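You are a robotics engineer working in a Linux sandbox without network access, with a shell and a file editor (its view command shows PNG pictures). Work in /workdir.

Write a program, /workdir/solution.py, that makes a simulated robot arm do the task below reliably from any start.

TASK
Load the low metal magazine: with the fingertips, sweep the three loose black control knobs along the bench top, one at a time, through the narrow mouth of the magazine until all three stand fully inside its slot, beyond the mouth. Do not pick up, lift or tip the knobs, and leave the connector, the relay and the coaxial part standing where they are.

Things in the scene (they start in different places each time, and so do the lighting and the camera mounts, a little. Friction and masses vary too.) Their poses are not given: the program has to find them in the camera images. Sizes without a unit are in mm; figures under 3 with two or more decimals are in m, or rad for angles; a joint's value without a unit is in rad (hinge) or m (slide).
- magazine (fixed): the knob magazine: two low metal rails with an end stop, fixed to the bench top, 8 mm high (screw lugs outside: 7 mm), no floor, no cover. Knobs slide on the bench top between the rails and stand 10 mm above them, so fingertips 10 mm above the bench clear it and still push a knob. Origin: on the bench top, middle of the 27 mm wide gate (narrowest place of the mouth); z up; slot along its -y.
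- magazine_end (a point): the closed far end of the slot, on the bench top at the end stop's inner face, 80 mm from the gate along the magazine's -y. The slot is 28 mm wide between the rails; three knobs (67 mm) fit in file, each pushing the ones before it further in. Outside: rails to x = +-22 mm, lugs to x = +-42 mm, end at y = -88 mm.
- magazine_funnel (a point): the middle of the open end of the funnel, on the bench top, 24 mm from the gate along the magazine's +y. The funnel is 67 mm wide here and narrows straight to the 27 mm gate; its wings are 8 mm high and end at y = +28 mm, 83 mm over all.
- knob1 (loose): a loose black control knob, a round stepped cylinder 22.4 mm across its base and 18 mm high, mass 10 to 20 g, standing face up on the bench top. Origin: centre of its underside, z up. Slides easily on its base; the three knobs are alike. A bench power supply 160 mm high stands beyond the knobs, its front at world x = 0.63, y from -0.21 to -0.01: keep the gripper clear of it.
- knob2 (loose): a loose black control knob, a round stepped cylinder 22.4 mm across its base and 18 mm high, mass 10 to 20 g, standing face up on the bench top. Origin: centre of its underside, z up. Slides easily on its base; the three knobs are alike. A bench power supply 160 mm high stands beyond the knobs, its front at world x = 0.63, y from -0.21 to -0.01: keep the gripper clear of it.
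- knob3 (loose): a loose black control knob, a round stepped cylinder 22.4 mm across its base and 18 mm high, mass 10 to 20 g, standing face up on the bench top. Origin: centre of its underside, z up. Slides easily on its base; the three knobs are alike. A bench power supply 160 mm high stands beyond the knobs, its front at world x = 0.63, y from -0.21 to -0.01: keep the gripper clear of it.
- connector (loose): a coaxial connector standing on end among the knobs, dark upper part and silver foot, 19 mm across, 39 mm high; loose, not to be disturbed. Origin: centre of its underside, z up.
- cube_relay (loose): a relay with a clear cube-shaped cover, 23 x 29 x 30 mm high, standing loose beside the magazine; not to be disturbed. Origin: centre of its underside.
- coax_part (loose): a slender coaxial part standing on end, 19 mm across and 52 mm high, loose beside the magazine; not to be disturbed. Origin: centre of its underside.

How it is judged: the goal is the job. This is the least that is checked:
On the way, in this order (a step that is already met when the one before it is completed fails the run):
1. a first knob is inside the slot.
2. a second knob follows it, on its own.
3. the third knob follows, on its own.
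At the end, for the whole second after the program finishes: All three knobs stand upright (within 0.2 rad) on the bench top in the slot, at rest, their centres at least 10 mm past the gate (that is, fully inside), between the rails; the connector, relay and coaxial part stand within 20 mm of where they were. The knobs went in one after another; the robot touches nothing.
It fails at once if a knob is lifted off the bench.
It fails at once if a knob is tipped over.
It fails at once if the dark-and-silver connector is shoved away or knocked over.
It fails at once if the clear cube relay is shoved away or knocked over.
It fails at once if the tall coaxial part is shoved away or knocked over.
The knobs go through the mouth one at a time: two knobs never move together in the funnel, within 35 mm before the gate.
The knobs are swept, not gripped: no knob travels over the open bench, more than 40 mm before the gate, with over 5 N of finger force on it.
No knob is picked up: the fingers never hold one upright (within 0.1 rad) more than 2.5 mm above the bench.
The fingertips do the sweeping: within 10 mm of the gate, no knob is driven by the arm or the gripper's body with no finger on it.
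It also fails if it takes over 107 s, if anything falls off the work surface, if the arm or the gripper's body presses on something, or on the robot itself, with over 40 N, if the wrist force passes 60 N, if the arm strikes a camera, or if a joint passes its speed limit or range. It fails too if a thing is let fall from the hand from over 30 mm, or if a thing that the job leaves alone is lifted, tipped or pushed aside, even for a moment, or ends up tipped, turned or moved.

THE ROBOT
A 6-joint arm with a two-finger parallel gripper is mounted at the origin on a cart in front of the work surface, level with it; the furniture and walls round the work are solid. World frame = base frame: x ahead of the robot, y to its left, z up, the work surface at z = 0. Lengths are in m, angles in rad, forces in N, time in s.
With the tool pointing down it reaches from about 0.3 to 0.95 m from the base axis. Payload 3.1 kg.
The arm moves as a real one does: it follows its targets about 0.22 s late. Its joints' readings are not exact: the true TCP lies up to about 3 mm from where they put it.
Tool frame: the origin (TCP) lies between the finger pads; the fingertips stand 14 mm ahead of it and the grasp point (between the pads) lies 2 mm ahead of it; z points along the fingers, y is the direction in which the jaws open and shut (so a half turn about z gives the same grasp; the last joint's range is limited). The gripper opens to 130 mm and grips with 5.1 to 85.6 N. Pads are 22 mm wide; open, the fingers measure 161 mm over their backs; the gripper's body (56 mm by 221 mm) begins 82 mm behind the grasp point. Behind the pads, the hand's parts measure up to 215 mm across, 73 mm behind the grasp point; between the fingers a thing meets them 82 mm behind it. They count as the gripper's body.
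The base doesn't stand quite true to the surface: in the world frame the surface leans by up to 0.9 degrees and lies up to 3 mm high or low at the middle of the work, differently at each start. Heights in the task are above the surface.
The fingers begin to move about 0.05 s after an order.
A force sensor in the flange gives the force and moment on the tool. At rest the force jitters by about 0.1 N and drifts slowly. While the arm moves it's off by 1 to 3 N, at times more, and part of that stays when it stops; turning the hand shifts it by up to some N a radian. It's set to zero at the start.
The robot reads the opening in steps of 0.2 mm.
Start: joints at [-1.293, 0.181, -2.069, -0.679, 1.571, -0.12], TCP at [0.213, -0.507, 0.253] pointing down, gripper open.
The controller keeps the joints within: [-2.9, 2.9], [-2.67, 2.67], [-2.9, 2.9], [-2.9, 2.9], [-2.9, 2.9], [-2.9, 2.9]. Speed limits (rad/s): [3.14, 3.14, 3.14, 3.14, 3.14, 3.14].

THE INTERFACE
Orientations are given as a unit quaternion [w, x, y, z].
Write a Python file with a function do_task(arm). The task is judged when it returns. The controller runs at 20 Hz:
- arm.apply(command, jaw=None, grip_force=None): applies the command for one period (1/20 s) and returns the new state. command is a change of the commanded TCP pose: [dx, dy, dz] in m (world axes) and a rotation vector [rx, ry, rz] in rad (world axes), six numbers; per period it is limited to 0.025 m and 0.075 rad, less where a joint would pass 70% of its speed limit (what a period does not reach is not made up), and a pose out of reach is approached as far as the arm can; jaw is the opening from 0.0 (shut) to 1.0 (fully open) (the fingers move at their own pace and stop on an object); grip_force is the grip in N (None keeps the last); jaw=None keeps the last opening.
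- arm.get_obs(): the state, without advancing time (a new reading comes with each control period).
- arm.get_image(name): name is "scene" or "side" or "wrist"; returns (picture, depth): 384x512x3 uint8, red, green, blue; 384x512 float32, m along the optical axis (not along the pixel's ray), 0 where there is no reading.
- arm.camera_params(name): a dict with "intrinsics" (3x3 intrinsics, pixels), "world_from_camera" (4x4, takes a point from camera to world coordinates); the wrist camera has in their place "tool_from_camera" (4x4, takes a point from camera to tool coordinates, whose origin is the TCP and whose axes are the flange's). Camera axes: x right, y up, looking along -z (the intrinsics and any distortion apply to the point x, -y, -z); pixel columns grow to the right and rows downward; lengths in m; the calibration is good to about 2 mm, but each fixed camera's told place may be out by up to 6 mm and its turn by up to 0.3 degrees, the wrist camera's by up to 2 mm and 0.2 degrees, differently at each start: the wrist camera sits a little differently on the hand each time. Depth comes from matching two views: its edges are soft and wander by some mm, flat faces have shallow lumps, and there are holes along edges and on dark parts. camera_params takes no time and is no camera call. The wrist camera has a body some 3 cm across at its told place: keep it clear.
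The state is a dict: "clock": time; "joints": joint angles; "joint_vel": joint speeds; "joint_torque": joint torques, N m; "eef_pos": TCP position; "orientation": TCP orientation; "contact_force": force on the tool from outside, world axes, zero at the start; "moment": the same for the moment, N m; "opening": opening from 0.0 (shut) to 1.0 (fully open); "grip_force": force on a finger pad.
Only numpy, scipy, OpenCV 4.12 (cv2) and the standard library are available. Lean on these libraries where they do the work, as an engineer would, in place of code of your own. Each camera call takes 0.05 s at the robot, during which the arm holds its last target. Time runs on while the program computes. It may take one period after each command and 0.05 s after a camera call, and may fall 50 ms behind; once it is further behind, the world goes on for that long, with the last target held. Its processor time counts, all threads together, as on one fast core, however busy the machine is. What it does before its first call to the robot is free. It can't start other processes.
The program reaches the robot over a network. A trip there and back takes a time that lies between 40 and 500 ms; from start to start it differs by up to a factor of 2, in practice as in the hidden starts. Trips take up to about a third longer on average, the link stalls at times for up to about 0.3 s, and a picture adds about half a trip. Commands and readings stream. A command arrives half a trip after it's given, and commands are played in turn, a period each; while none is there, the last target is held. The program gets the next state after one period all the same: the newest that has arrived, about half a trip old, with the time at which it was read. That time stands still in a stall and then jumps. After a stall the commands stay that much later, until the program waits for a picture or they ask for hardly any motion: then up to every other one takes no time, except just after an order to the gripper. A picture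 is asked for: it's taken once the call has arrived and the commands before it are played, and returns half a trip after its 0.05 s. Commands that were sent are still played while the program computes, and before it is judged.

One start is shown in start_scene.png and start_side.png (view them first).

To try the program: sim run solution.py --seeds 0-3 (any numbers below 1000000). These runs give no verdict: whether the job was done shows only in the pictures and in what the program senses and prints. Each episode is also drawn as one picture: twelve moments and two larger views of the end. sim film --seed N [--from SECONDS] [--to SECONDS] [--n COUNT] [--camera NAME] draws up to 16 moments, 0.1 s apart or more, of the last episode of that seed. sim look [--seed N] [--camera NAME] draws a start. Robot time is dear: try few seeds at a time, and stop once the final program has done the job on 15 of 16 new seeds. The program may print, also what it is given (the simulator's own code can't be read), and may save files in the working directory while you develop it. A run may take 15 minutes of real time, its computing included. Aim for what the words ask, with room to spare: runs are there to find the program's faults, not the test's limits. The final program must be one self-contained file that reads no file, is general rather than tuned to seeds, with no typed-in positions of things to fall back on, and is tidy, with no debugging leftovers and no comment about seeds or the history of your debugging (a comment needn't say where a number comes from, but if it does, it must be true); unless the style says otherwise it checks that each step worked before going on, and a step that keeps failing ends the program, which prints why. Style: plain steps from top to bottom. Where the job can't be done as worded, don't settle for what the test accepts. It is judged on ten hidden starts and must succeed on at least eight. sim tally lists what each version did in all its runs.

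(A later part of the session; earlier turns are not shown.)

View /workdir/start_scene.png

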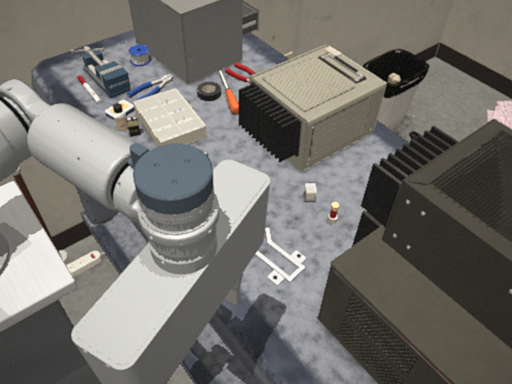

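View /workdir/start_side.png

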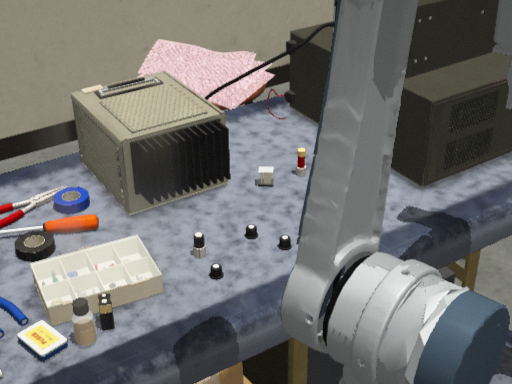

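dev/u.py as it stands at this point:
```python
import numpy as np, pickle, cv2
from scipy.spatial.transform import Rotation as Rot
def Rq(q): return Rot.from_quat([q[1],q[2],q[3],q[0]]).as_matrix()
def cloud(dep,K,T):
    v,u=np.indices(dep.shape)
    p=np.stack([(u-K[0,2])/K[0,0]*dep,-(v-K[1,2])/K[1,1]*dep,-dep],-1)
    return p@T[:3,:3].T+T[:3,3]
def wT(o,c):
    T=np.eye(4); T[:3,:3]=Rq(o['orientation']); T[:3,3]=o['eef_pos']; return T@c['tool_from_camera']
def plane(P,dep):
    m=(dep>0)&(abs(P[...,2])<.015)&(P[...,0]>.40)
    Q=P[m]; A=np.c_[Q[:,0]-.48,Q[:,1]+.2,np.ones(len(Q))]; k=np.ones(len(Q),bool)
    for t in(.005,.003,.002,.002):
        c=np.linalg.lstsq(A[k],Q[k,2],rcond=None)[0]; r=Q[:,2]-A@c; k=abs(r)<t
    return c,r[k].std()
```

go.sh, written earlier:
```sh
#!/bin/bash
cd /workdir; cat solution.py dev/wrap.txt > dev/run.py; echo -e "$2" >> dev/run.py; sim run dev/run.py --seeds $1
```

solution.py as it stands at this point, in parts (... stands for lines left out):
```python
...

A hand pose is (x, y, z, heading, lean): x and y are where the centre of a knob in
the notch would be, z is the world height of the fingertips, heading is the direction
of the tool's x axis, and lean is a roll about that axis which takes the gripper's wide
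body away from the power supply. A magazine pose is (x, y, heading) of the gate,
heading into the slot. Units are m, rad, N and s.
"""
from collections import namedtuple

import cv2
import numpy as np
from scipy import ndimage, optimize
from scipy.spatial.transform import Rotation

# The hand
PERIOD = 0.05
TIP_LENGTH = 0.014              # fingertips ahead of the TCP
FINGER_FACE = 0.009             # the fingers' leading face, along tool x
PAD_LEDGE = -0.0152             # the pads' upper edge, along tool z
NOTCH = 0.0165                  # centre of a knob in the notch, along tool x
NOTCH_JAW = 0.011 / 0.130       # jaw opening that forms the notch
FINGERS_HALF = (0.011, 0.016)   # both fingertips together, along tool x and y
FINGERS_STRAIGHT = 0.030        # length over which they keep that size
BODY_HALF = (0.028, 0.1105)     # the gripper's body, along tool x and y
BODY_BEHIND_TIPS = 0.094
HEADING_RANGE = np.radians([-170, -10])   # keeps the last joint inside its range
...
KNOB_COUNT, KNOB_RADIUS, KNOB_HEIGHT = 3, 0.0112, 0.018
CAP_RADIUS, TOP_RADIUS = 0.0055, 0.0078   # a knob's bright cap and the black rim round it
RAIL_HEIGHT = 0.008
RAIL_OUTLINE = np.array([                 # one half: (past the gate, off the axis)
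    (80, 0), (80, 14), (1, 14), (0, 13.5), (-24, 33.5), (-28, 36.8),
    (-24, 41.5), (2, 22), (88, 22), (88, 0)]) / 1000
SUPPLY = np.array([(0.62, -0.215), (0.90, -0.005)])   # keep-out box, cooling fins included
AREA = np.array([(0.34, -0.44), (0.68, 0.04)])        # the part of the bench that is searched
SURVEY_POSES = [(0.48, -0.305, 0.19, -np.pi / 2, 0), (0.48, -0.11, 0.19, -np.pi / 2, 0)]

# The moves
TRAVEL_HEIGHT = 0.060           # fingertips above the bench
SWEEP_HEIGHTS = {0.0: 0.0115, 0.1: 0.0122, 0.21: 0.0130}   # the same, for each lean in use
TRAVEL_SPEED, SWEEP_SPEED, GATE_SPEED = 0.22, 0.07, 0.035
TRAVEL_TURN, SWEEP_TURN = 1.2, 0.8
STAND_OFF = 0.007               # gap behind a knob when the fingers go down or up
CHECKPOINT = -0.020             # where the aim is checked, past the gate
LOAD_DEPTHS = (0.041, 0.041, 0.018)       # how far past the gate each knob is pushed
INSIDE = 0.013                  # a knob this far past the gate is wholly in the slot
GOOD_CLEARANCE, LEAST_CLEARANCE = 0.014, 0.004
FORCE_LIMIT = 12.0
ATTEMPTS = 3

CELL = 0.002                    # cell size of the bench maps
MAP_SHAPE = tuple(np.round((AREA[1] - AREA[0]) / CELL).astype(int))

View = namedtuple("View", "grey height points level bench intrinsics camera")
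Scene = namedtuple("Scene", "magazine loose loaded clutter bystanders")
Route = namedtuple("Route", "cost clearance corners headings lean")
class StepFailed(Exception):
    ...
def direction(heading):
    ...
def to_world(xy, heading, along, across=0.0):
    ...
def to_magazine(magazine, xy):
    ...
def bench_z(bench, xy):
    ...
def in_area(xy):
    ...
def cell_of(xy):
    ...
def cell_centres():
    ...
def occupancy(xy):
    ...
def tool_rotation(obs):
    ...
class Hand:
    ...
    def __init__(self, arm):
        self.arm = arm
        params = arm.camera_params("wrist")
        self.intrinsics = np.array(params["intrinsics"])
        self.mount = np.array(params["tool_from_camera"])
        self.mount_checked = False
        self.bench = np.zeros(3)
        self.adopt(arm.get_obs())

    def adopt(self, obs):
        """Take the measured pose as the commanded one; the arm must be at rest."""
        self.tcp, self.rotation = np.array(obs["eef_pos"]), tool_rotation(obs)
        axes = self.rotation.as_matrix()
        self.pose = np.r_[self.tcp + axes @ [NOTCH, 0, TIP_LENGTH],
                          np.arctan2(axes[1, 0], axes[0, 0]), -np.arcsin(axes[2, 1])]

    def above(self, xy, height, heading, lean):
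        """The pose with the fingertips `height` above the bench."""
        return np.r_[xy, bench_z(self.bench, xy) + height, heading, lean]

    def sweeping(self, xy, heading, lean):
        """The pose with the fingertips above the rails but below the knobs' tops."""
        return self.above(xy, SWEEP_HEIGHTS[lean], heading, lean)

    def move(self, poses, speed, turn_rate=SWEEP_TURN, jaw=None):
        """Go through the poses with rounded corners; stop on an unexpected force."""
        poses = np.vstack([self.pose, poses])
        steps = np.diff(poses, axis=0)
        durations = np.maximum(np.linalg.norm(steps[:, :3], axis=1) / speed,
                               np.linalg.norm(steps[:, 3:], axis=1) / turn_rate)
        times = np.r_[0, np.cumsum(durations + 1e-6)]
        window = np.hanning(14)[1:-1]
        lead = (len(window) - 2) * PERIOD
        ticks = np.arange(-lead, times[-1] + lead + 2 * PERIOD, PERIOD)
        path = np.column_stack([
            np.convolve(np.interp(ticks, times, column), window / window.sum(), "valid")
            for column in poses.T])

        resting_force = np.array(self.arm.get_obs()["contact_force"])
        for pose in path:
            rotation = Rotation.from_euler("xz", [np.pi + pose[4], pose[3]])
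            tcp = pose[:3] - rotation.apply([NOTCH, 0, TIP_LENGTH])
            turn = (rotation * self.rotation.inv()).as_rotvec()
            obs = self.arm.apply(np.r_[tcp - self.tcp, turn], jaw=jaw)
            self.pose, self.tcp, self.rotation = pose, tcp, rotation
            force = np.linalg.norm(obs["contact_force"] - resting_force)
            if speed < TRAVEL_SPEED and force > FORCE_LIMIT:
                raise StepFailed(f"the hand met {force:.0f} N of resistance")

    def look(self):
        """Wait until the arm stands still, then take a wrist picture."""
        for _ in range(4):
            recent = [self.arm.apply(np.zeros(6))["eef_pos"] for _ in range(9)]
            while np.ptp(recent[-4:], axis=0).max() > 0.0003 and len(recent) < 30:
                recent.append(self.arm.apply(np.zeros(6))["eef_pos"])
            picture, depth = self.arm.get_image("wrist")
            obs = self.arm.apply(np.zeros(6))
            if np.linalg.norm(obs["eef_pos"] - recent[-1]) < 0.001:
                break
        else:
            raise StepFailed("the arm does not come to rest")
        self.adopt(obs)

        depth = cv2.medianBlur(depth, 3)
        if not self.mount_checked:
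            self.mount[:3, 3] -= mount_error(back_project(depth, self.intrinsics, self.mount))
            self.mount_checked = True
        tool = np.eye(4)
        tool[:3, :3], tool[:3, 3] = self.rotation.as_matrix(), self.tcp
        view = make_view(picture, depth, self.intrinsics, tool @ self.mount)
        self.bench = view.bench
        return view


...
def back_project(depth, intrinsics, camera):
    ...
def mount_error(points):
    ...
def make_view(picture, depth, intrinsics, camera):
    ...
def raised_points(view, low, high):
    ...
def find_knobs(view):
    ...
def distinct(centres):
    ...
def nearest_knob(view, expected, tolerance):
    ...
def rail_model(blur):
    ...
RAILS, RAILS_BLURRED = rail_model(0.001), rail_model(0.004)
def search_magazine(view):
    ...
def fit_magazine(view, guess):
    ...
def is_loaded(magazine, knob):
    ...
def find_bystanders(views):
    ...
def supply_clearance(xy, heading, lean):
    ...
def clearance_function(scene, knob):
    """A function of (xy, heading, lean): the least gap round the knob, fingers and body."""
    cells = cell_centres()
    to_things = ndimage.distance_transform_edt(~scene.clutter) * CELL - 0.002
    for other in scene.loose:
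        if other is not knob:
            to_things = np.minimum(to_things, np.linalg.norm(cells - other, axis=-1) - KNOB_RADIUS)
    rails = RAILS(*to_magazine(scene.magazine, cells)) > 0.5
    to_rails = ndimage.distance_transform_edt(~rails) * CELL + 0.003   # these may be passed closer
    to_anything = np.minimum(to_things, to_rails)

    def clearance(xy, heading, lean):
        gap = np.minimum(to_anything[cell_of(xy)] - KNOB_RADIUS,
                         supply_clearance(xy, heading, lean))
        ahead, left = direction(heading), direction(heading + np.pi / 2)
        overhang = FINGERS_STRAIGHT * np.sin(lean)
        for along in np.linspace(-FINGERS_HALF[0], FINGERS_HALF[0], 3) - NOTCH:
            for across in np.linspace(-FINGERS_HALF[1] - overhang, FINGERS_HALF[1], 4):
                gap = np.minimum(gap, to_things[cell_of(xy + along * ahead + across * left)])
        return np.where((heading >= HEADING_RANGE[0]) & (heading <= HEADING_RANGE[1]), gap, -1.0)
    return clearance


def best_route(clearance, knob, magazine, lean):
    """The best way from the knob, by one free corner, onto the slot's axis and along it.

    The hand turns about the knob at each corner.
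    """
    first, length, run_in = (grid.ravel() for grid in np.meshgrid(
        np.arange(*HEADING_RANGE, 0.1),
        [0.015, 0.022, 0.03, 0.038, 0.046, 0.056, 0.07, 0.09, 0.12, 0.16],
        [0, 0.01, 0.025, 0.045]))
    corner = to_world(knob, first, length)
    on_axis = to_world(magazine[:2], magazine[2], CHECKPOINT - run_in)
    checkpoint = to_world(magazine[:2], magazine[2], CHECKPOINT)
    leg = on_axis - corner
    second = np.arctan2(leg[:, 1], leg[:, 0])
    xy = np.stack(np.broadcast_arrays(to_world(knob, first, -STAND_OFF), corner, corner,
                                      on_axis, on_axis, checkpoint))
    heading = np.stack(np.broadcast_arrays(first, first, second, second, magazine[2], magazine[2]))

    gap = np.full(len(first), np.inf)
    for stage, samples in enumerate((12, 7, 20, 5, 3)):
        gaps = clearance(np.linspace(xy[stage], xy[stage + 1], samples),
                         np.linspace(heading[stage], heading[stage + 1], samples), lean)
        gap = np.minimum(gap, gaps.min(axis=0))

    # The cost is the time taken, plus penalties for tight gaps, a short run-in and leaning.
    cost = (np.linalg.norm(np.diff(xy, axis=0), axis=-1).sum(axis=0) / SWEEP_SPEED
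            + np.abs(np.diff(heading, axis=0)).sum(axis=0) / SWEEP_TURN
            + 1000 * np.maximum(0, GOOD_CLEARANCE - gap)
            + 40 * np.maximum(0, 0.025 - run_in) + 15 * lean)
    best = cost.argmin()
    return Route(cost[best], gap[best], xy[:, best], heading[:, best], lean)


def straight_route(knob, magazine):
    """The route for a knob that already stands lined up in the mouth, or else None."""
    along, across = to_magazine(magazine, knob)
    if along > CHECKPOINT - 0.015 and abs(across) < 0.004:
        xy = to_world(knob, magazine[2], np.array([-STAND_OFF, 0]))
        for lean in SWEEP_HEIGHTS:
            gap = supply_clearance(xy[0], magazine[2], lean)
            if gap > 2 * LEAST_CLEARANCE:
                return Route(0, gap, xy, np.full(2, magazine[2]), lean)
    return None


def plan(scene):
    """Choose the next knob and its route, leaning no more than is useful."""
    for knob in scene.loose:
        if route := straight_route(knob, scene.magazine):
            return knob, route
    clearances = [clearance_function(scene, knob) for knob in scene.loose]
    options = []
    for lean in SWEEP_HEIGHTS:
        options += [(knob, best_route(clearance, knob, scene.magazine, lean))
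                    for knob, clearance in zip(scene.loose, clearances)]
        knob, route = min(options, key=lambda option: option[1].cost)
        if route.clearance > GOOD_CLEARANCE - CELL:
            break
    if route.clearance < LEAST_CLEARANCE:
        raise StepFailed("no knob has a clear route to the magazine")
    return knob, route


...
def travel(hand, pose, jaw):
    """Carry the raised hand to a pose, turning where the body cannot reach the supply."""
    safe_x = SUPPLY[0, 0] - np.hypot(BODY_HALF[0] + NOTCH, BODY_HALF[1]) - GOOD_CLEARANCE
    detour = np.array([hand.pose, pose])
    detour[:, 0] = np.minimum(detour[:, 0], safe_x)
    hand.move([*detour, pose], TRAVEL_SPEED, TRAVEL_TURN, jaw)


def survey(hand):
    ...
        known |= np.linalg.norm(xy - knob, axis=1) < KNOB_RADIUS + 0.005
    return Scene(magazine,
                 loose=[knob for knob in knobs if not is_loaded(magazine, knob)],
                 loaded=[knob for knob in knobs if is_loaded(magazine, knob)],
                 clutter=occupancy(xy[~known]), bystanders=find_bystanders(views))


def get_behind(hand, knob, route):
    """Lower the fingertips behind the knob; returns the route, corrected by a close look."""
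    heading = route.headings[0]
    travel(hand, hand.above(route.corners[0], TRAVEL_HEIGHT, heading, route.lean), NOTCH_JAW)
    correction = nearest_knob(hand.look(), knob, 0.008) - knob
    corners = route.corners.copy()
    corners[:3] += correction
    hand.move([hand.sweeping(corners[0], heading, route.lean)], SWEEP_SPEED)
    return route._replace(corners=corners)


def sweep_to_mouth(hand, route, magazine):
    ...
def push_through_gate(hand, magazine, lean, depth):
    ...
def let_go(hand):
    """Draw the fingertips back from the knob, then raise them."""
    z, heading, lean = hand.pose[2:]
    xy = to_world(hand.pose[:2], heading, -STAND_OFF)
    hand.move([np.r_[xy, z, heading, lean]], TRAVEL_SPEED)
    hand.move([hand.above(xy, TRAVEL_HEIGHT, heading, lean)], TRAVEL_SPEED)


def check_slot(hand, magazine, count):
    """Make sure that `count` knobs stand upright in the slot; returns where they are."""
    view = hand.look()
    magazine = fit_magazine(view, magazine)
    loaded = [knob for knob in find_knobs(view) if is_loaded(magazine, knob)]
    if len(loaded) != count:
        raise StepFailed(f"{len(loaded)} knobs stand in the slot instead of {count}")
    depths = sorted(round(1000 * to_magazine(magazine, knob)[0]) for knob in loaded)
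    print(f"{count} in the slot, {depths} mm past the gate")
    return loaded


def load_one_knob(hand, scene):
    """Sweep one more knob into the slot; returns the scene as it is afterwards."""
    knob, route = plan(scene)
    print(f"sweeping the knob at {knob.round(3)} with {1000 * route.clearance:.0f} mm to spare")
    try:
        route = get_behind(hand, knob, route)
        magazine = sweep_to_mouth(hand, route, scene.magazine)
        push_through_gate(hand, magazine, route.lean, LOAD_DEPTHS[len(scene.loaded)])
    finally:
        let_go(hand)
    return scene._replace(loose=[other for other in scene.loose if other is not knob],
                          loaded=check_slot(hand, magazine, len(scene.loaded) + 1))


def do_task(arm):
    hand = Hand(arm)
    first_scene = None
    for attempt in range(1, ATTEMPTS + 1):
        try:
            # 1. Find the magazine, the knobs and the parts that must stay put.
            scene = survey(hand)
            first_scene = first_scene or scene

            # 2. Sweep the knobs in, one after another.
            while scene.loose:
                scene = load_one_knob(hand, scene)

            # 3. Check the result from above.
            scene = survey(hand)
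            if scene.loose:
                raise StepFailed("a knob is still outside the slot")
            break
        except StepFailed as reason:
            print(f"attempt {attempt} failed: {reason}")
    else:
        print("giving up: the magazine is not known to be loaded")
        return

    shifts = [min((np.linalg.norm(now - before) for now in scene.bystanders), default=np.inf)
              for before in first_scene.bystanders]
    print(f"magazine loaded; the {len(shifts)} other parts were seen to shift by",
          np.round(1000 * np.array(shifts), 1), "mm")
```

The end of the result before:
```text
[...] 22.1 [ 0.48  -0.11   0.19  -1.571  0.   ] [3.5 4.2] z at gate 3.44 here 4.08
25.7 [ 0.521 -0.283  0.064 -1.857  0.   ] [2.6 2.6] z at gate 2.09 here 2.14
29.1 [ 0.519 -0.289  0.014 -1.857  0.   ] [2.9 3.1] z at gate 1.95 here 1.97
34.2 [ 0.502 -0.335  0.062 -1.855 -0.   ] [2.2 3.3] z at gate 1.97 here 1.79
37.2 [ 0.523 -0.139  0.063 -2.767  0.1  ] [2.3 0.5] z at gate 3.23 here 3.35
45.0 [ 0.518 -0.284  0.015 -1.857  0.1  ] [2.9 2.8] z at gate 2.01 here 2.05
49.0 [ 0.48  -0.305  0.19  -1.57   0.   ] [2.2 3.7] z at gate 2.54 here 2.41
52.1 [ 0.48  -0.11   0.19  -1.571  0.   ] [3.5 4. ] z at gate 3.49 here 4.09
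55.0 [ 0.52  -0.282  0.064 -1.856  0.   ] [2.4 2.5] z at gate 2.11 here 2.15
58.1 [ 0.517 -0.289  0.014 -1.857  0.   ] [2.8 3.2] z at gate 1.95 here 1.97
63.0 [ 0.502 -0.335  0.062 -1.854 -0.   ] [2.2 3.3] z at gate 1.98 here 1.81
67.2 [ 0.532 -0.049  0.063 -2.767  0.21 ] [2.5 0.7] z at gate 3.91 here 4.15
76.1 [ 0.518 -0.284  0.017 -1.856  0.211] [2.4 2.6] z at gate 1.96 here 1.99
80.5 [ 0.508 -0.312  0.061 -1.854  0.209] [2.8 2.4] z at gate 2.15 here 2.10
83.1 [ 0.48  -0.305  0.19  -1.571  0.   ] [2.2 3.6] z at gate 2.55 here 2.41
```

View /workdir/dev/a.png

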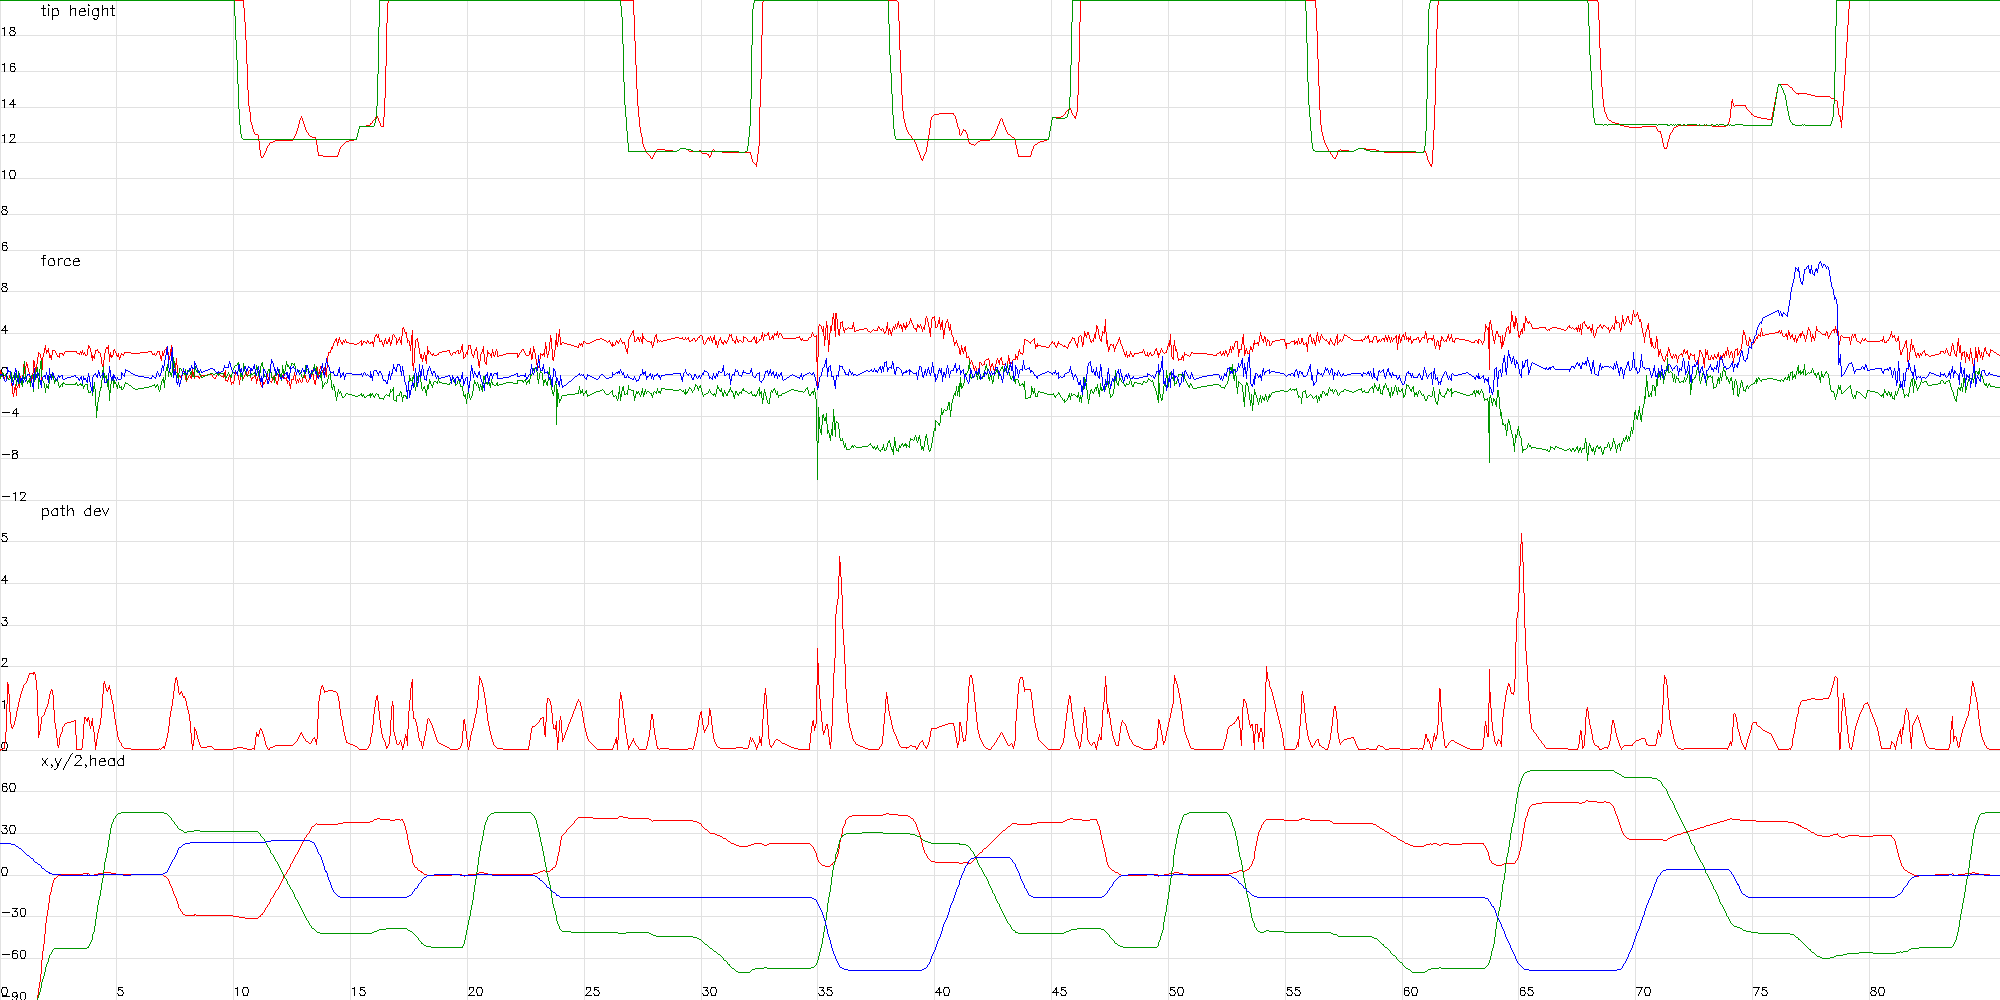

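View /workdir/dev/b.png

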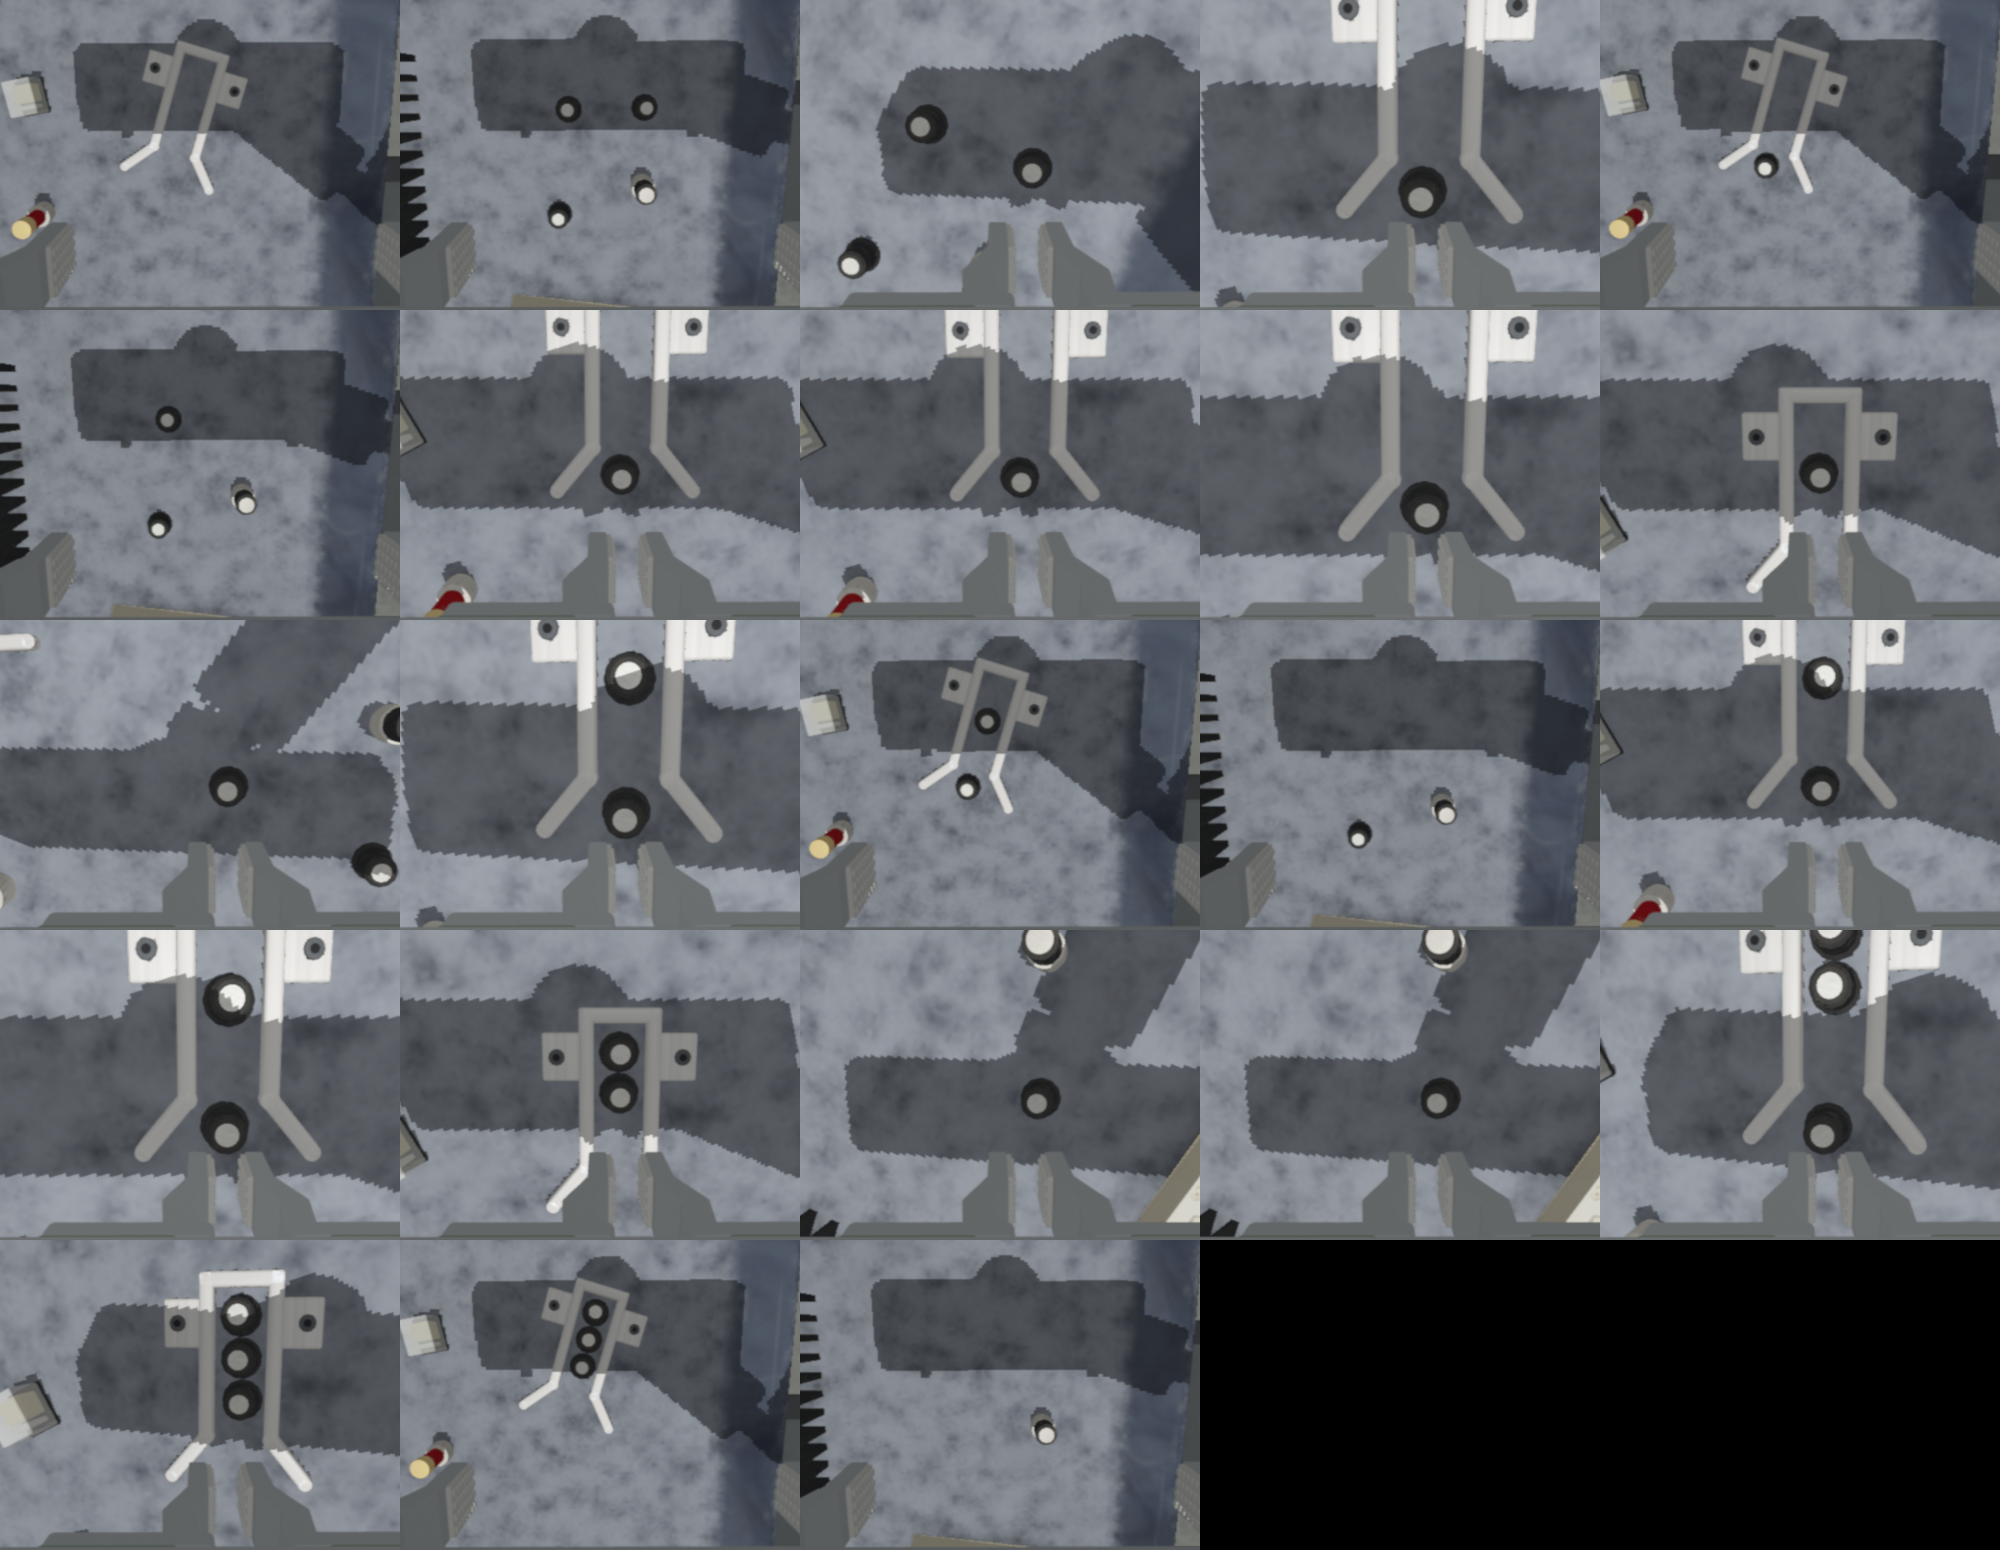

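```bash
cd /workdir/dev; cat > v6.py <<'E'
import sys; sys.path.insert(0,'..')
from u import *
import solution as S, glob
R=pickle.load(open(sorted(glob.glob('r_*.pkl'))[-1],'rb'))
rs=[];hs=[];tiles=[]
for n,(im,dep),c,o in R['shots']:
    if o['eef_pos'][2]>.1: continue
    W=wT(o,{'tool_from_camera':R['mount']}); v=S.make_view(im,dep,c['intrinsics'],W)
    for k in S.find_knobs(v):
        d=v.points-k; r=np.linalg.norm(d,axis=-1); to=W[:2,3]-k
        if np.linalg.norm(to)<.035: continue
        s=(r<.015)&np.isfinite(v.height)&((d@to)/np.linalg.norm(to)>.7*r); rs+=list(r[s]); hs+=list(v.height[s])
rs=np.array(rs)*1000;hs=np.array(hs)*1000
for a in np.arange(3,13.5,.5): s=(rs>a)&(rs<a+.5); print(a,s.sum(),np.percentile(hs[s],[10,50,90]).round(1))
a=R['shots'][2][1][0][230:290,80:150]; b=R['shots'][3][1][0][160:220,240:310]
shots,log=pickle.load(open(sorted(glob.glob('p1_*.pkl'))[2],'rb')); sd=[s for s in shots if s[0]=='side'][0][1][0][215:245,222:257]
cv2.imwrite('a.png',((np.hstack([cv2.resize(x,(700,600),interpolation=cv2.INTER_CUBIC) for x in(a,b,sd)])[...,::-1]/255.)**.45*255).astype('u1'))
E
python3 v6.py
```

View /workdir/dev/a.png

```text
3.0 1749 [ 19.7 177.6 184.7]
3.5 1722 [ 19.3 170.8 184.4]
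4.0 2353 [ 19.7 133.2 182.3]
4.5 2934 [ 20.  131.9 180.3]
5.0 2855 [ 19.4 131.9 179. ]
5.5 2908 [ 19.  128.9 177. ]
6.0 3875 [105.4 127.6 170.3]
6.5 3949 [ 19.3 129.3 166.5]
7.0 3404 [ 18.5 129.6 164.2]
7.5 3386 [ 18.  130.  141.6]
8.0 3078 [ 16.2 129.3 142.3]
8.5 2973 [  7.6 118.3 140.5]
9.0 2513 [  4.2  15.6 138.2]
9.5 1858 [  3.  122.8 138.9]
10.0 1703 [  2.  122.4 136.5]
10.5 1700 [  0.7 119.  136.5]
11.0 1577 [  0.  118.4 135.8]
11.5 1436 [ -0.4 118.5 135.8]
12.0 1296 [ -0.6   2.9 136. ]
12.5 1148 [ -0.6   0.9 135.7]
13.0 1060 [ -0.7   0.5 136. ]
```

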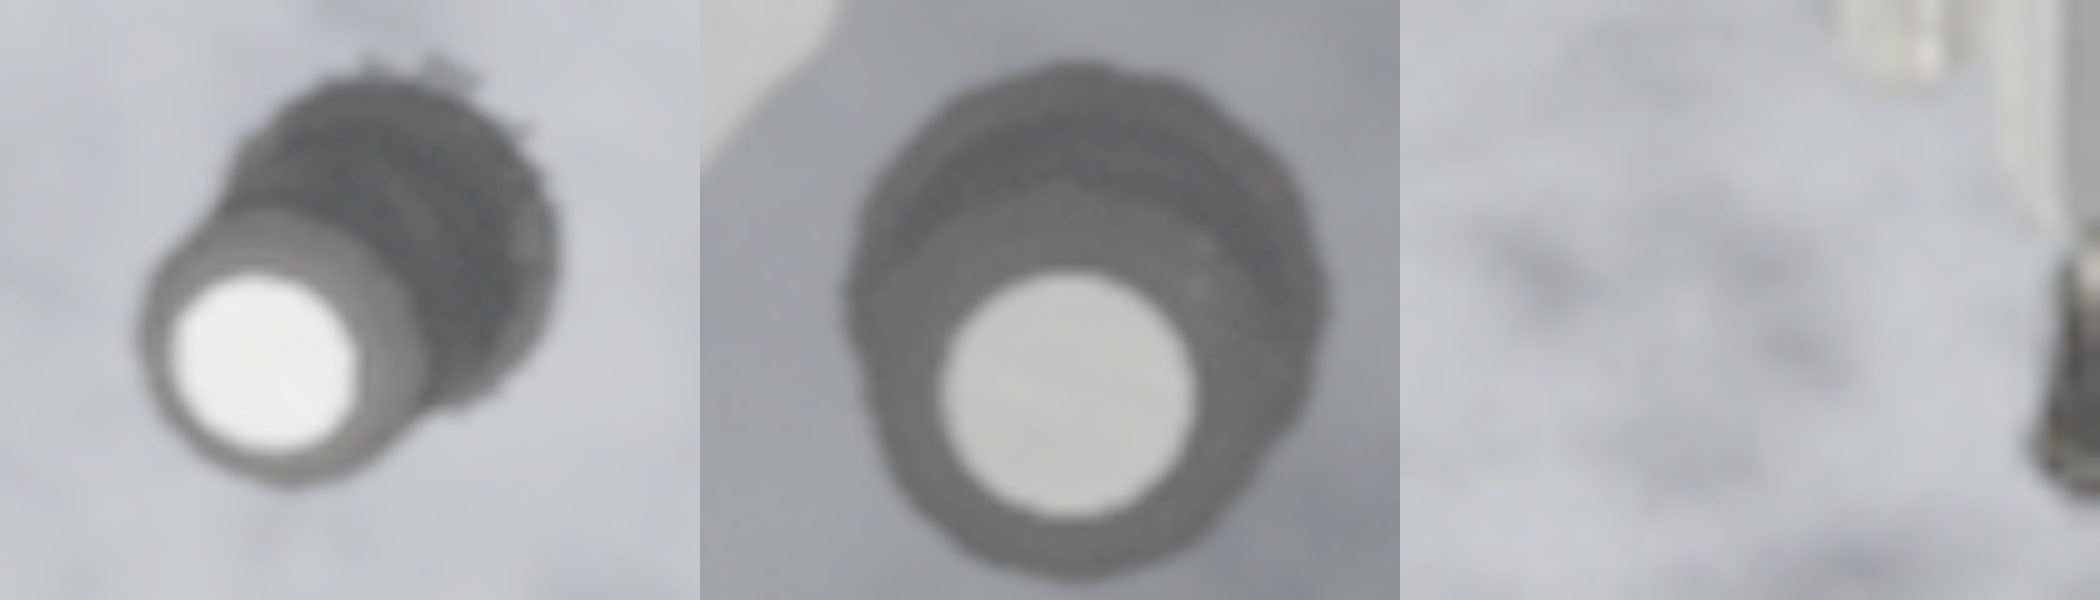

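```bash
cd /workdir/dev; sed -i 's/np.isfinite(v.height)&/(v.height<.022)\&/' v6.py; cat >> v6.py <<'E'
for a in np.arange(1,19,1.): s=(hs>a)&(hs<a+1); print('h',a,s.sum(),np.percentile(rs[s],[25,50,75]).round(1))
E
python3 v6.py; cd ..; sim film --seed 0 --from 74 --to 79 --n 4 --camera side
```

```text
3.0 185 [17.9 18.7 19.5]
3.5 218 [18.  18.7 19.5]
4.0 261 [17.8 18.7 19.7]
4.5 302 [17.9 18.7 19.6]
5.0 317 [17.7 18.5 19.4]
5.5 363 [17.6 18.5 19.3]
6.0 381 [17.6 18.3 19.2]
6.5 423 [17.4 18.3 19.2]
7.0 491 [17.1 18.2 19. ]
7.5 542 [16.6 17.7 18.7]
8.0 756 [11.1 16.7 18.1]
8.5 1396 [ 5.6 12.1 16.9]
9.0 1345 [ 3.4  7.3 14.5]
9.5 723 [2.4 3.8 8.5]
10.0 640 [1.4 2.6 3.9]
10.5 777 [0.1 1.6 3. ]
11.0 714 [-0.4  0.7  2.2]
11.5 665 [-0.7  0.2  1.3]
12.0 657 [-0.9 -0.   0.9]
12.5 639 [-0.8  0.   0.9]
13.0 674 [-0.9 -0.   0.9]
h 1.0 958 [10.7 11.1 12.2]
h 2.0 801 [10.  10.4 10.8]
h 3.0 691 [ 9.5  9.9 10.3]
h 4.0 429 [9.2 9.5 9.8]
h 5.0 293 [9.  9.2 9.5]
h 6.0 239 [8.8 9.1 9.3]
h 7.0 218 [8.8 9.  9.3]
h 8.0 181 [8.8 9.  9.2]
h 9.0 200 [8.8 9.  9.3]
h 10.0 179 [8.7 9.  9.2]
h 11.0 230 [8.7 8.9 9.1]
h 12.0 216 [8.6 8.8 9.1]
h 13.0 209 [8.7 8.9 9.1]
h 14.0 228 [8.5 8.8 9. ]
h 15.0 278 [8.4 8.7 8.9]
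h 16.0 511 [7.9 8.3 8.7]
h 17.0 1328 [5.9 7.3 8. ]
h 18.0 2130 [4.1 5.7 6.9]
picture: /workdir/pics/part_0_0.png
```

```bash
cd /workdir; python3 - <<'E'
s=open('solution.py').read()
def rep(a,b,n=1):
    global s
    assert s.count(a)==n,(s.count(a),a); s=s.replace(a,b)
rep("NOTCH = 0.0165 ","NOTCH = 0.0185 ")
rep('''TRAVEL_HEIGHT = 0.060           # fingertips above the bench
SWEEP_HEIGHTS = {0.0: 0.0115, 0.1: 0.0122, 0.21: 0.0130}   # the same, for each lean in use
''','''TRAVEL_HEIGHT = 0.060           # fingertips above the bench: over all the small parts,
SWEEP_HEIGHT = 0.0095           # half way up a knob's side,
GATE_HEIGHT = 0.011             # and over the rails
LEANS = (0.0, 0.1, 0.21)
''')
rep('''STAND_OFF = 0.007               # gap behind a knob when the fingers go down or up
CHECKPOINT = -0.020             # where the aim is checked, past the gate
LOAD_DEPTHS = (0.041, 0.041, 0.018) ''','''STAND_OFF, BACK_OFF = 0.006, 0.003        # gap behind a knob when the fingers go down, go up
CHECKPOINT = -0.020             # where the aim is checked, past the gate
AIM = 0.0018                    # how far off the slot's axis a knob may be sent through
LOAD_DEPTHS = (0.041, 0.041, 0.018) ''')
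rep("FORCE_LIMIT = 12.0\n","FORCE_JUMP = 9.0                # a change of force within half a second that stops a move\n")
rep("self.bench = np.zeros(3)\n","self.benches = []       # (where the hand was, the bench plane seen there), newest first\n")
a=s.index("    def above("); b=s.index("        poses = np.vstack([self.pose")
s=s[:a]+'''    def above(self, xy, height, heading, lean):
        """The pose with the fingertips `height` above the bench as it was seen nearest to xy."""
        _, bench = min(self.benches, key=lambda seen: round(np.linalg.norm(seen[0] - xy), 2))
        return np.r_[xy, bench_z(bench, xy) + height, heading, lean]

    def move(self, poses, speed, turn_rate=SWEEP_TURN, jaw=None, guarded=True):
        """Go through the poses with rounded corners; if guarded, stop on a jump in force."""
'''+s[b:]
rep('''        resting_force = np.array(self.arm.get_obs()["contact_force"])
''','''        forces = deque(maxlen=round(0.5 / PERIOD))
''')
rep('''            force = np.linalg.norm(obs["contact_force"] - resting_force)
            if speed < TRAVEL_SPEED and force > FORCE_LIMIT:
                raise StepFailed(f"the hand met {force:.0f} N of resistance")
''','''            forces.append(np.array(obs["contact_force"]))
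            if guarded and np.linalg.norm(forces[-1] - forces[0]) > FORCE_JUMP:
                raise StepFailed("the hand ran into something")
''')
rep("import namedtuple","import deque, namedtuple")
rep("self.bench = view.bench","self.benches.insert(0, (self.pose[:2], view.bench))")
rep("for lean in SWEEP_HEIGHTS","for lean in LEANS",2)
rep("[0, 0.01, 0.025, 0.045]","[0.005, 0.015, 0.028, 0.045]")
rep("+ 40 * np.maximum(0, 0.025 - run_in)","+ 50 * np.maximum(0, 0.028 - run_in)")
rep('''    to_anything = np.minimum(to_things, to_rails)
''','''    to_things = np.minimum(to_things, to_rails)
''')
rep("to_anything[","to_things[")
rep("TRAVEL_TURN, jaw)","TRAVEL_TURN, jaw, guarded=False)")
a=s.index("def get_behind"); b=s.index("def check_slot")
s=s[:a]+'''def hover_behind(hand, knob, route):
    """Bring the hand over the route's start; returns the route, corrected by a close look."""
    start = hand.above(route.corners[0], TRAVEL_HEIGHT, route.headings[0], route.lean)
    travel(hand, start, NOTCH_JAW)
    corners = route.corners.copy()
    corners[:3] += nearest_knob(hand.look(), knob, 0.008) - knob
    return route._replace(corners=corners)


def sweep_to_mouth(hand, route):
    """Lower the fingertips behind the knob and sweep it into the funnel."""
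    poses = [hand.above(xy, SWEEP_HEIGHT, heading, route.lean)
             for xy, heading in zip(route.corners, route.headings)]
    hand.move(poses[:1], SWEEP_SPEED)
    hand.move(poses[1:], SWEEP_SPEED)


def over_rails(hand, xy, heading, lean):
    """The pose in which the lower fingertip just clears the rails."""
    return hand.above(xy, GATE_HEIGHT + 0.4 * FINGERS_HALF[1] * np.sin(lean), heading, lean)


def push_along_axis(hand, magazine, lean, *depths):
    """Push the knob through points on the slot's axis, given as distances past the gate."""
    stops = to_world(magazine[:2], magazine[2], np.array(depths))
    hand.move([over_rails(hand, xy, magazine[2], lean) for xy in stops], GATE_SPEED)


def line_up(hand, magazine, lean):
    """Nudge the knob on until it is seen on the slot's axis.

    Returns the magazine's pose as seen from there and the knob's distance past the gate.
    """
    expected, heading = hand.pose[:2], hand.pose[3]
    hand.move([over_rails(hand, to_world(expected, heading, -BACK_OFF), heading, lean)], GATE_SPEED)
    for _ in range(3):
        view = hand.look()
        magazine = fit_magazine(view, magazine)
        along, across = to_magazine(magazine, nearest_knob(view, expected, 0.005))
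        if abs(across) < AIM or along > 0:
            return magazine, along
        push_along_axis(hand, magazine, lean, along + 0.008)
        expected = hand.pose[:2]
    raise StepFailed("the knob does not line up with the gate")


def let_go(hand):
    """Draw the fingertips back from the knob, then raise them."""
    z, heading, lean = hand.pose[2:]
    xy = to_world(hand.pose[:2], heading, -BACK_OFF)
    hand.move([np.r_[xy, z, heading, lean]], SWEEP_SPEED, guarded=False)
    hand.move([hand.above(xy, TRAVEL_HEIGHT, heading, lean)], TRAVEL_SPEED, guarded=False)


'''+s[b:]
a=s.index("    try:\n        route = get_behind"); b=s.index("def do_task")
s=s[:a]+'''    route = hover_behind(hand, knob, route)
    try:
        sweep_to_mouth(hand, route)
        magazine, along = line_up(hand, scene.magazine, route.lean)
        push_along_axis(hand, magazine, route.lean, along + 0.004, LOAD_DEPTHS[len(scene.loaded)])
    finally:
        let_go(hand)
    return scene._replace(magazine=magazine,
                          loose=[other for other in scene.loose if other is not knob],
                          loaded=check_slot(hand, magazine, len(scene.loaded) + 1))


'''+s[b:]
open('solution.py','w').write(s)
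w=open('dev/wrap.txt').read()
w=w.replace("_R['hand'].bench.copy()","_bn()").replace("class _Rec:","def _bn():\n    h=_R['hand']; return min(h.benches,key=lambda s:round(np.linalg.norm(s[0]-h.pose[:2]),2))[1] if h.benches else np.zeros(3)\nclass _Rec:")
open('dev/wrap.txt','w').write(w)
E
cd dev; sed -i '/^idx=/,$d' plot.py; ./go.sh 0-2
```

```text
seed 0: ran (61.53 s, 2.65 s of it while the program computed)
  peaks (forces smoothed over 0.04 s; joint_speed as a share of its limit): {'wrist_N': 2.36, 'joint_speed': 0.43}
  printed:
       mount [-0.43  0.27  0.07]
       t=6.1 mag [ 512.3 -303.4 -106.3] notch in mag [-176.6  -85.2] knobs []
       t=6.5 lean 0.21 [[450.0, -139.0], [480.0, -181.0], [522.0, -270.0]] [ -55.  -64. -106.]
    sweeping the knob at [ 0.454 -0.144] with 14 mm to spare
       t=9.3 knob rel notch [ 4.7 -2. ] tip h 60.6
       t=16.5 mag [ 511.9 -302.  -106.2] notch in mag [-21.7   0.9] knobs [[-18.7, -0.1]]
       t=16.6 knob rel notch [ 3.1 -1. ] tip h 12.9
       t=21.7 mag [ 511.9 -302.9 -106.5] notch in mag [37.1 -0.1] knobs [[40.3, 0.0]]
    1 in the slot, [40] mm past the gate
       t=22.0 lean 0.21 [[516.0, -136.0], [517.0, -157.0], [519.0, -278.0]] [ -90.  -89. -106.]
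    sweeping the knob at [ 0.516 -0.142] with 13 mm to spare
       t=25.6 knob rel notch [ 5.9 -1. ] tip h 60.8
       t=31.7 mag [ 511.9 -301.9 -106.2] notch in mag [-22.9   0.1] knobs [[40.9, -0.5], [-19.4, -0.8]]
       t=31.8 knob rel notch [ 3.5 -1. ] tip h 12.4
       t=37.0 mag [ 511.8 -302.7 -106.3] notch in mag [37.1 -0.2] knobs [[62.9, -0.1], [40.6, -0.4]]
    2 in the slot, [41, 63] mm past the gate
       t=37.2 lean 0.21 [[531.0, -50.0], [505.0, -60.0], [519.0, -278.0]] [-159.  -86. -106.]
    sweeping the knob at [ 0.526 -0.052] with 13 mm to spare
       t=40.5 knob rel notch [5.7 0.6] tip h 60.4
       t=49.8 mag [ 511.9 -301.9 -106.2] notch in mag [-22.9   0. ] knobs [[40.9, -0.5], [-19.4, -0.9]]
       t=49.9 knob rel notch [ 3.6 -0.9] tip h 12.3
       t=54.5 mag [ 511.9 -302.7 -106.3] notch in mag [14.1 -0.2] knobs [[62.7, 0.2], [40.5, -0.6], [17.1, -0.6]]
    3 in the slot, [17, 41, 63] mm past the gate
       t=59.9 mag [ 512.3 -303.3 -106.2] notch in mag [-176.5  -84.8] knobs [[62.8, -0.3], [40.5, -0.5], [17.5, -0.4]]
    magazine loaded; the 3 other parts were seen to shift by [0.8 0.6 0.5] mm
    /workdir/dev/r_1799221716131.pkl
seed 1: ran (57.48 s, 2.58 s of it while the program computed)
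  peaks (forces smoothed over 0.04 s; joint_speed as a share of its limit): {'wrist_N': 2.1, 'joint_speed': 0.34}
  printed:
       mount [-0.08 -1.73  0.49]
       t=6.6 mag [ 502.9 -261.8  -74.3] notch in mag [-151.7   18.7] knobs [[-68.1, 32.3]]
       t=6.8 lean 0.0 [[521.0, -186.0], [487.0, -196.0], [490.0, -216.0]] [-164.  -81.  -74.]
    sweeping the knob at [ 0.516 -0.188] with 14 mm to spare
       t=9.8 knob rel notch [5.2 1.6] tip h 60.9
       t=16.5 mag [ 502.2 -261.1  -74.2] notch in mag [-22.1   0.5] knobs [[-18.4, -2.3]]
       t=16.6 knob rel notch [ 3.7 -2.7] tip h 11.3
       t=18.4 mag [ 502.2 -261.2  -74.3] notch in mag [-10.5  -0. ] knobs [[-9.9, -1.1]]
       t=18.5 knob rel notch [ 0.6 -1. ] tip h 11.1
       t=23.1 mag [ 502.2 -261.9  -74.2] notch in mag [37.3  0.2] knobs [[40.2, 0.3]]
    1 in the slot, [40] mm past the gate
       t=23.2 lean 0.0 [[437.0, -164.0], [452.0, -178.0], [489.0, -215.0]] [-44. -44. -74.]
    sweeping the knob at [ 0.441 -0.168] with 15 mm to spare
       t=25.7 knob rel notch [ 3.9 -0.3] tip h 60.6
       t=31.4 mag [ 502.2 -261.2  -74.3] notch in mag [-23.6   0.5] knobs [[40.9, 0.2], [-20.5, -0.1]]
       t=31.5 knob rel notch [ 3.1 -0.6] tip h 11.0
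       t=36.4 mag [ 502.2 -261.7  -74.3] notch in mag [37.5  0.1] knobs [[62.7, 0.3], [40.4, 0.4]]
    2 in the slot, [40, 63] mm past the gate
       t=36.6 lean 0.0 [[439.0, -34.0], [445.0, -54.0], [489.0, -215.0]] [-73. -75. -74.]
    sweeping the knob at [ 0.44 -0.04] with 15 mm to spare
       t=39.5 knob rel notch [ 4.7 -0.1] tip h 60.0
       t=46.2 mag [ 502.2 -261.1  -74.3] notch in mag [-23.2  -0. ] knobs [[40.9, 0.2], [-20.9, -0.1]]
       t=46.4 knob rel notch [ 2.2 -0.1] tip h 10.9
       t=50.6 mag [ 502.3 -261.9  -74.3] notch in mag [14.2  0.1] knobs [[62.5, 0.3], [40.2, 0.3], [17.3, 0.0]]
    3 in the slot, [17, 40, 63] mm past the gate
       t=55.9 mag [ 502.9 -262.1  -74.2] notch in mag [-151.8   19. ] knobs [[62.8, -0.0], [40.5, 0.1], [17.5, -0.2]]
    magazine loaded; the 3 other parts were seen to shift by [0.1 0.6 1. ] mm
    /workdir/dev/r_1799221713001.pkl
seed 2: ran (60.66 s, 2.27 s of it while the program computed)
  peaks (forces smoothed over 0.04 s; joint_speed as a share of its limit): {'wrist_N': 2.14, 'joint_speed': 0.49}
  printed:
       mount [-0.56 -0.35  0.5 ]
       t=6.1 mag [ 484.5 -301.7 -103.7] notch in mag [-185.1  -49.8] knobs []
       t=6.3 lean 0.0 [[445.0, -147.0], [453.0, -167.0], [493.0, -268.0]] [ -67.  -68. -104.]
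    sweeping the knob at [ 0.447 -0.153] with 15 mm to spare
       t=9.0 knob rel notch [ 5.7 -0.9] tip h 60.9
       t=15.4 mag [ 485.1 -300.1 -103.9] notch in mag [-21.3  -0.1] knobs [[-19.0, -0.7]]
       t=15.5 knob rel notch [ 2.3 -0.6] tip h 12.0
       t=20.4 mag [ 485.  -300.7 -103.9] notch in mag [37.4 -0.1] knobs [[40.6, -0.3]]
    1 in the slot, [41] mm past the gate
       t=20.6 lean 0.0 [[513.0, -154.0], [486.0, -162.0], [493.0, -266.0]] [-164.  -86. -104.]
    sweeping the knob at [ 0.507 -0.156] with 14 mm to spare
       t=23.2 knob rel notch [4.7 0.9] tip h 61.3
       t=31.2 mag [ 485.1 -300.1 -103.9] notch in mag [-23.  -0.] knobs [[40.2, -0.5], [-20.6, -0.6]]
       t=31.3 knob rel notch [ 2.4 -0.6] tip h 11.0
       t=36.3 mag [ 485.  -300.8 -103.9] notch in mag [37.3 -0.1] knobs [[62.7, -0.5], [40.3, 0.2]]
    2 in the slot, [40, 63] mm past the gate
       t=36.4 lean 0.0 [[533.0, -44.0], [482.0, -53.0], [494.0, -266.0]] [-170.  -87. -104.]
    sweeping the knob at [ 0.527 -0.045] with 14 mm to spare
       t=39.8 knob rel notch [ 3.9 -0.2] tip h 60.8
       t=49.5 mag [ 485.  -300.  -103.8] notch in mag [-22.9   0.3] knobs [[40.3, -0.4], [-20.5, -0.4]]
       t=49.6 knob rel notch [ 2.4 -0.7] tip h 11.1
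       t=53.9 mag [ 485.  -300.7 -103.8] notch in mag [14.2 -0.2] knobs [[62.7, -0.6], [40.4, 0.2], [17.4, -0.3]]
    3 in the slot, [17, 40, 63] mm past the gate
       t=59.0 mag [ 484.5 -301.6 -103.7] notch in mag [-185.   -49.7] knobs [[62.7, -0.2], [40.1, -0.0], [17.5, -0.4]]
    magazine loaded; the 3 other parts were seen to shift by [0.2 0.3 0.5] mm
    /workdir/dev/r_1799221714748.pkl
seed 0 drawn, picture: /workdir/pics/film_9_0.png
seed 1 drawn, picture: /workdir/pics/film_9_1.png
seed 2 drawn, picture: /workdir/pics/film_9_2.png
3 run
```

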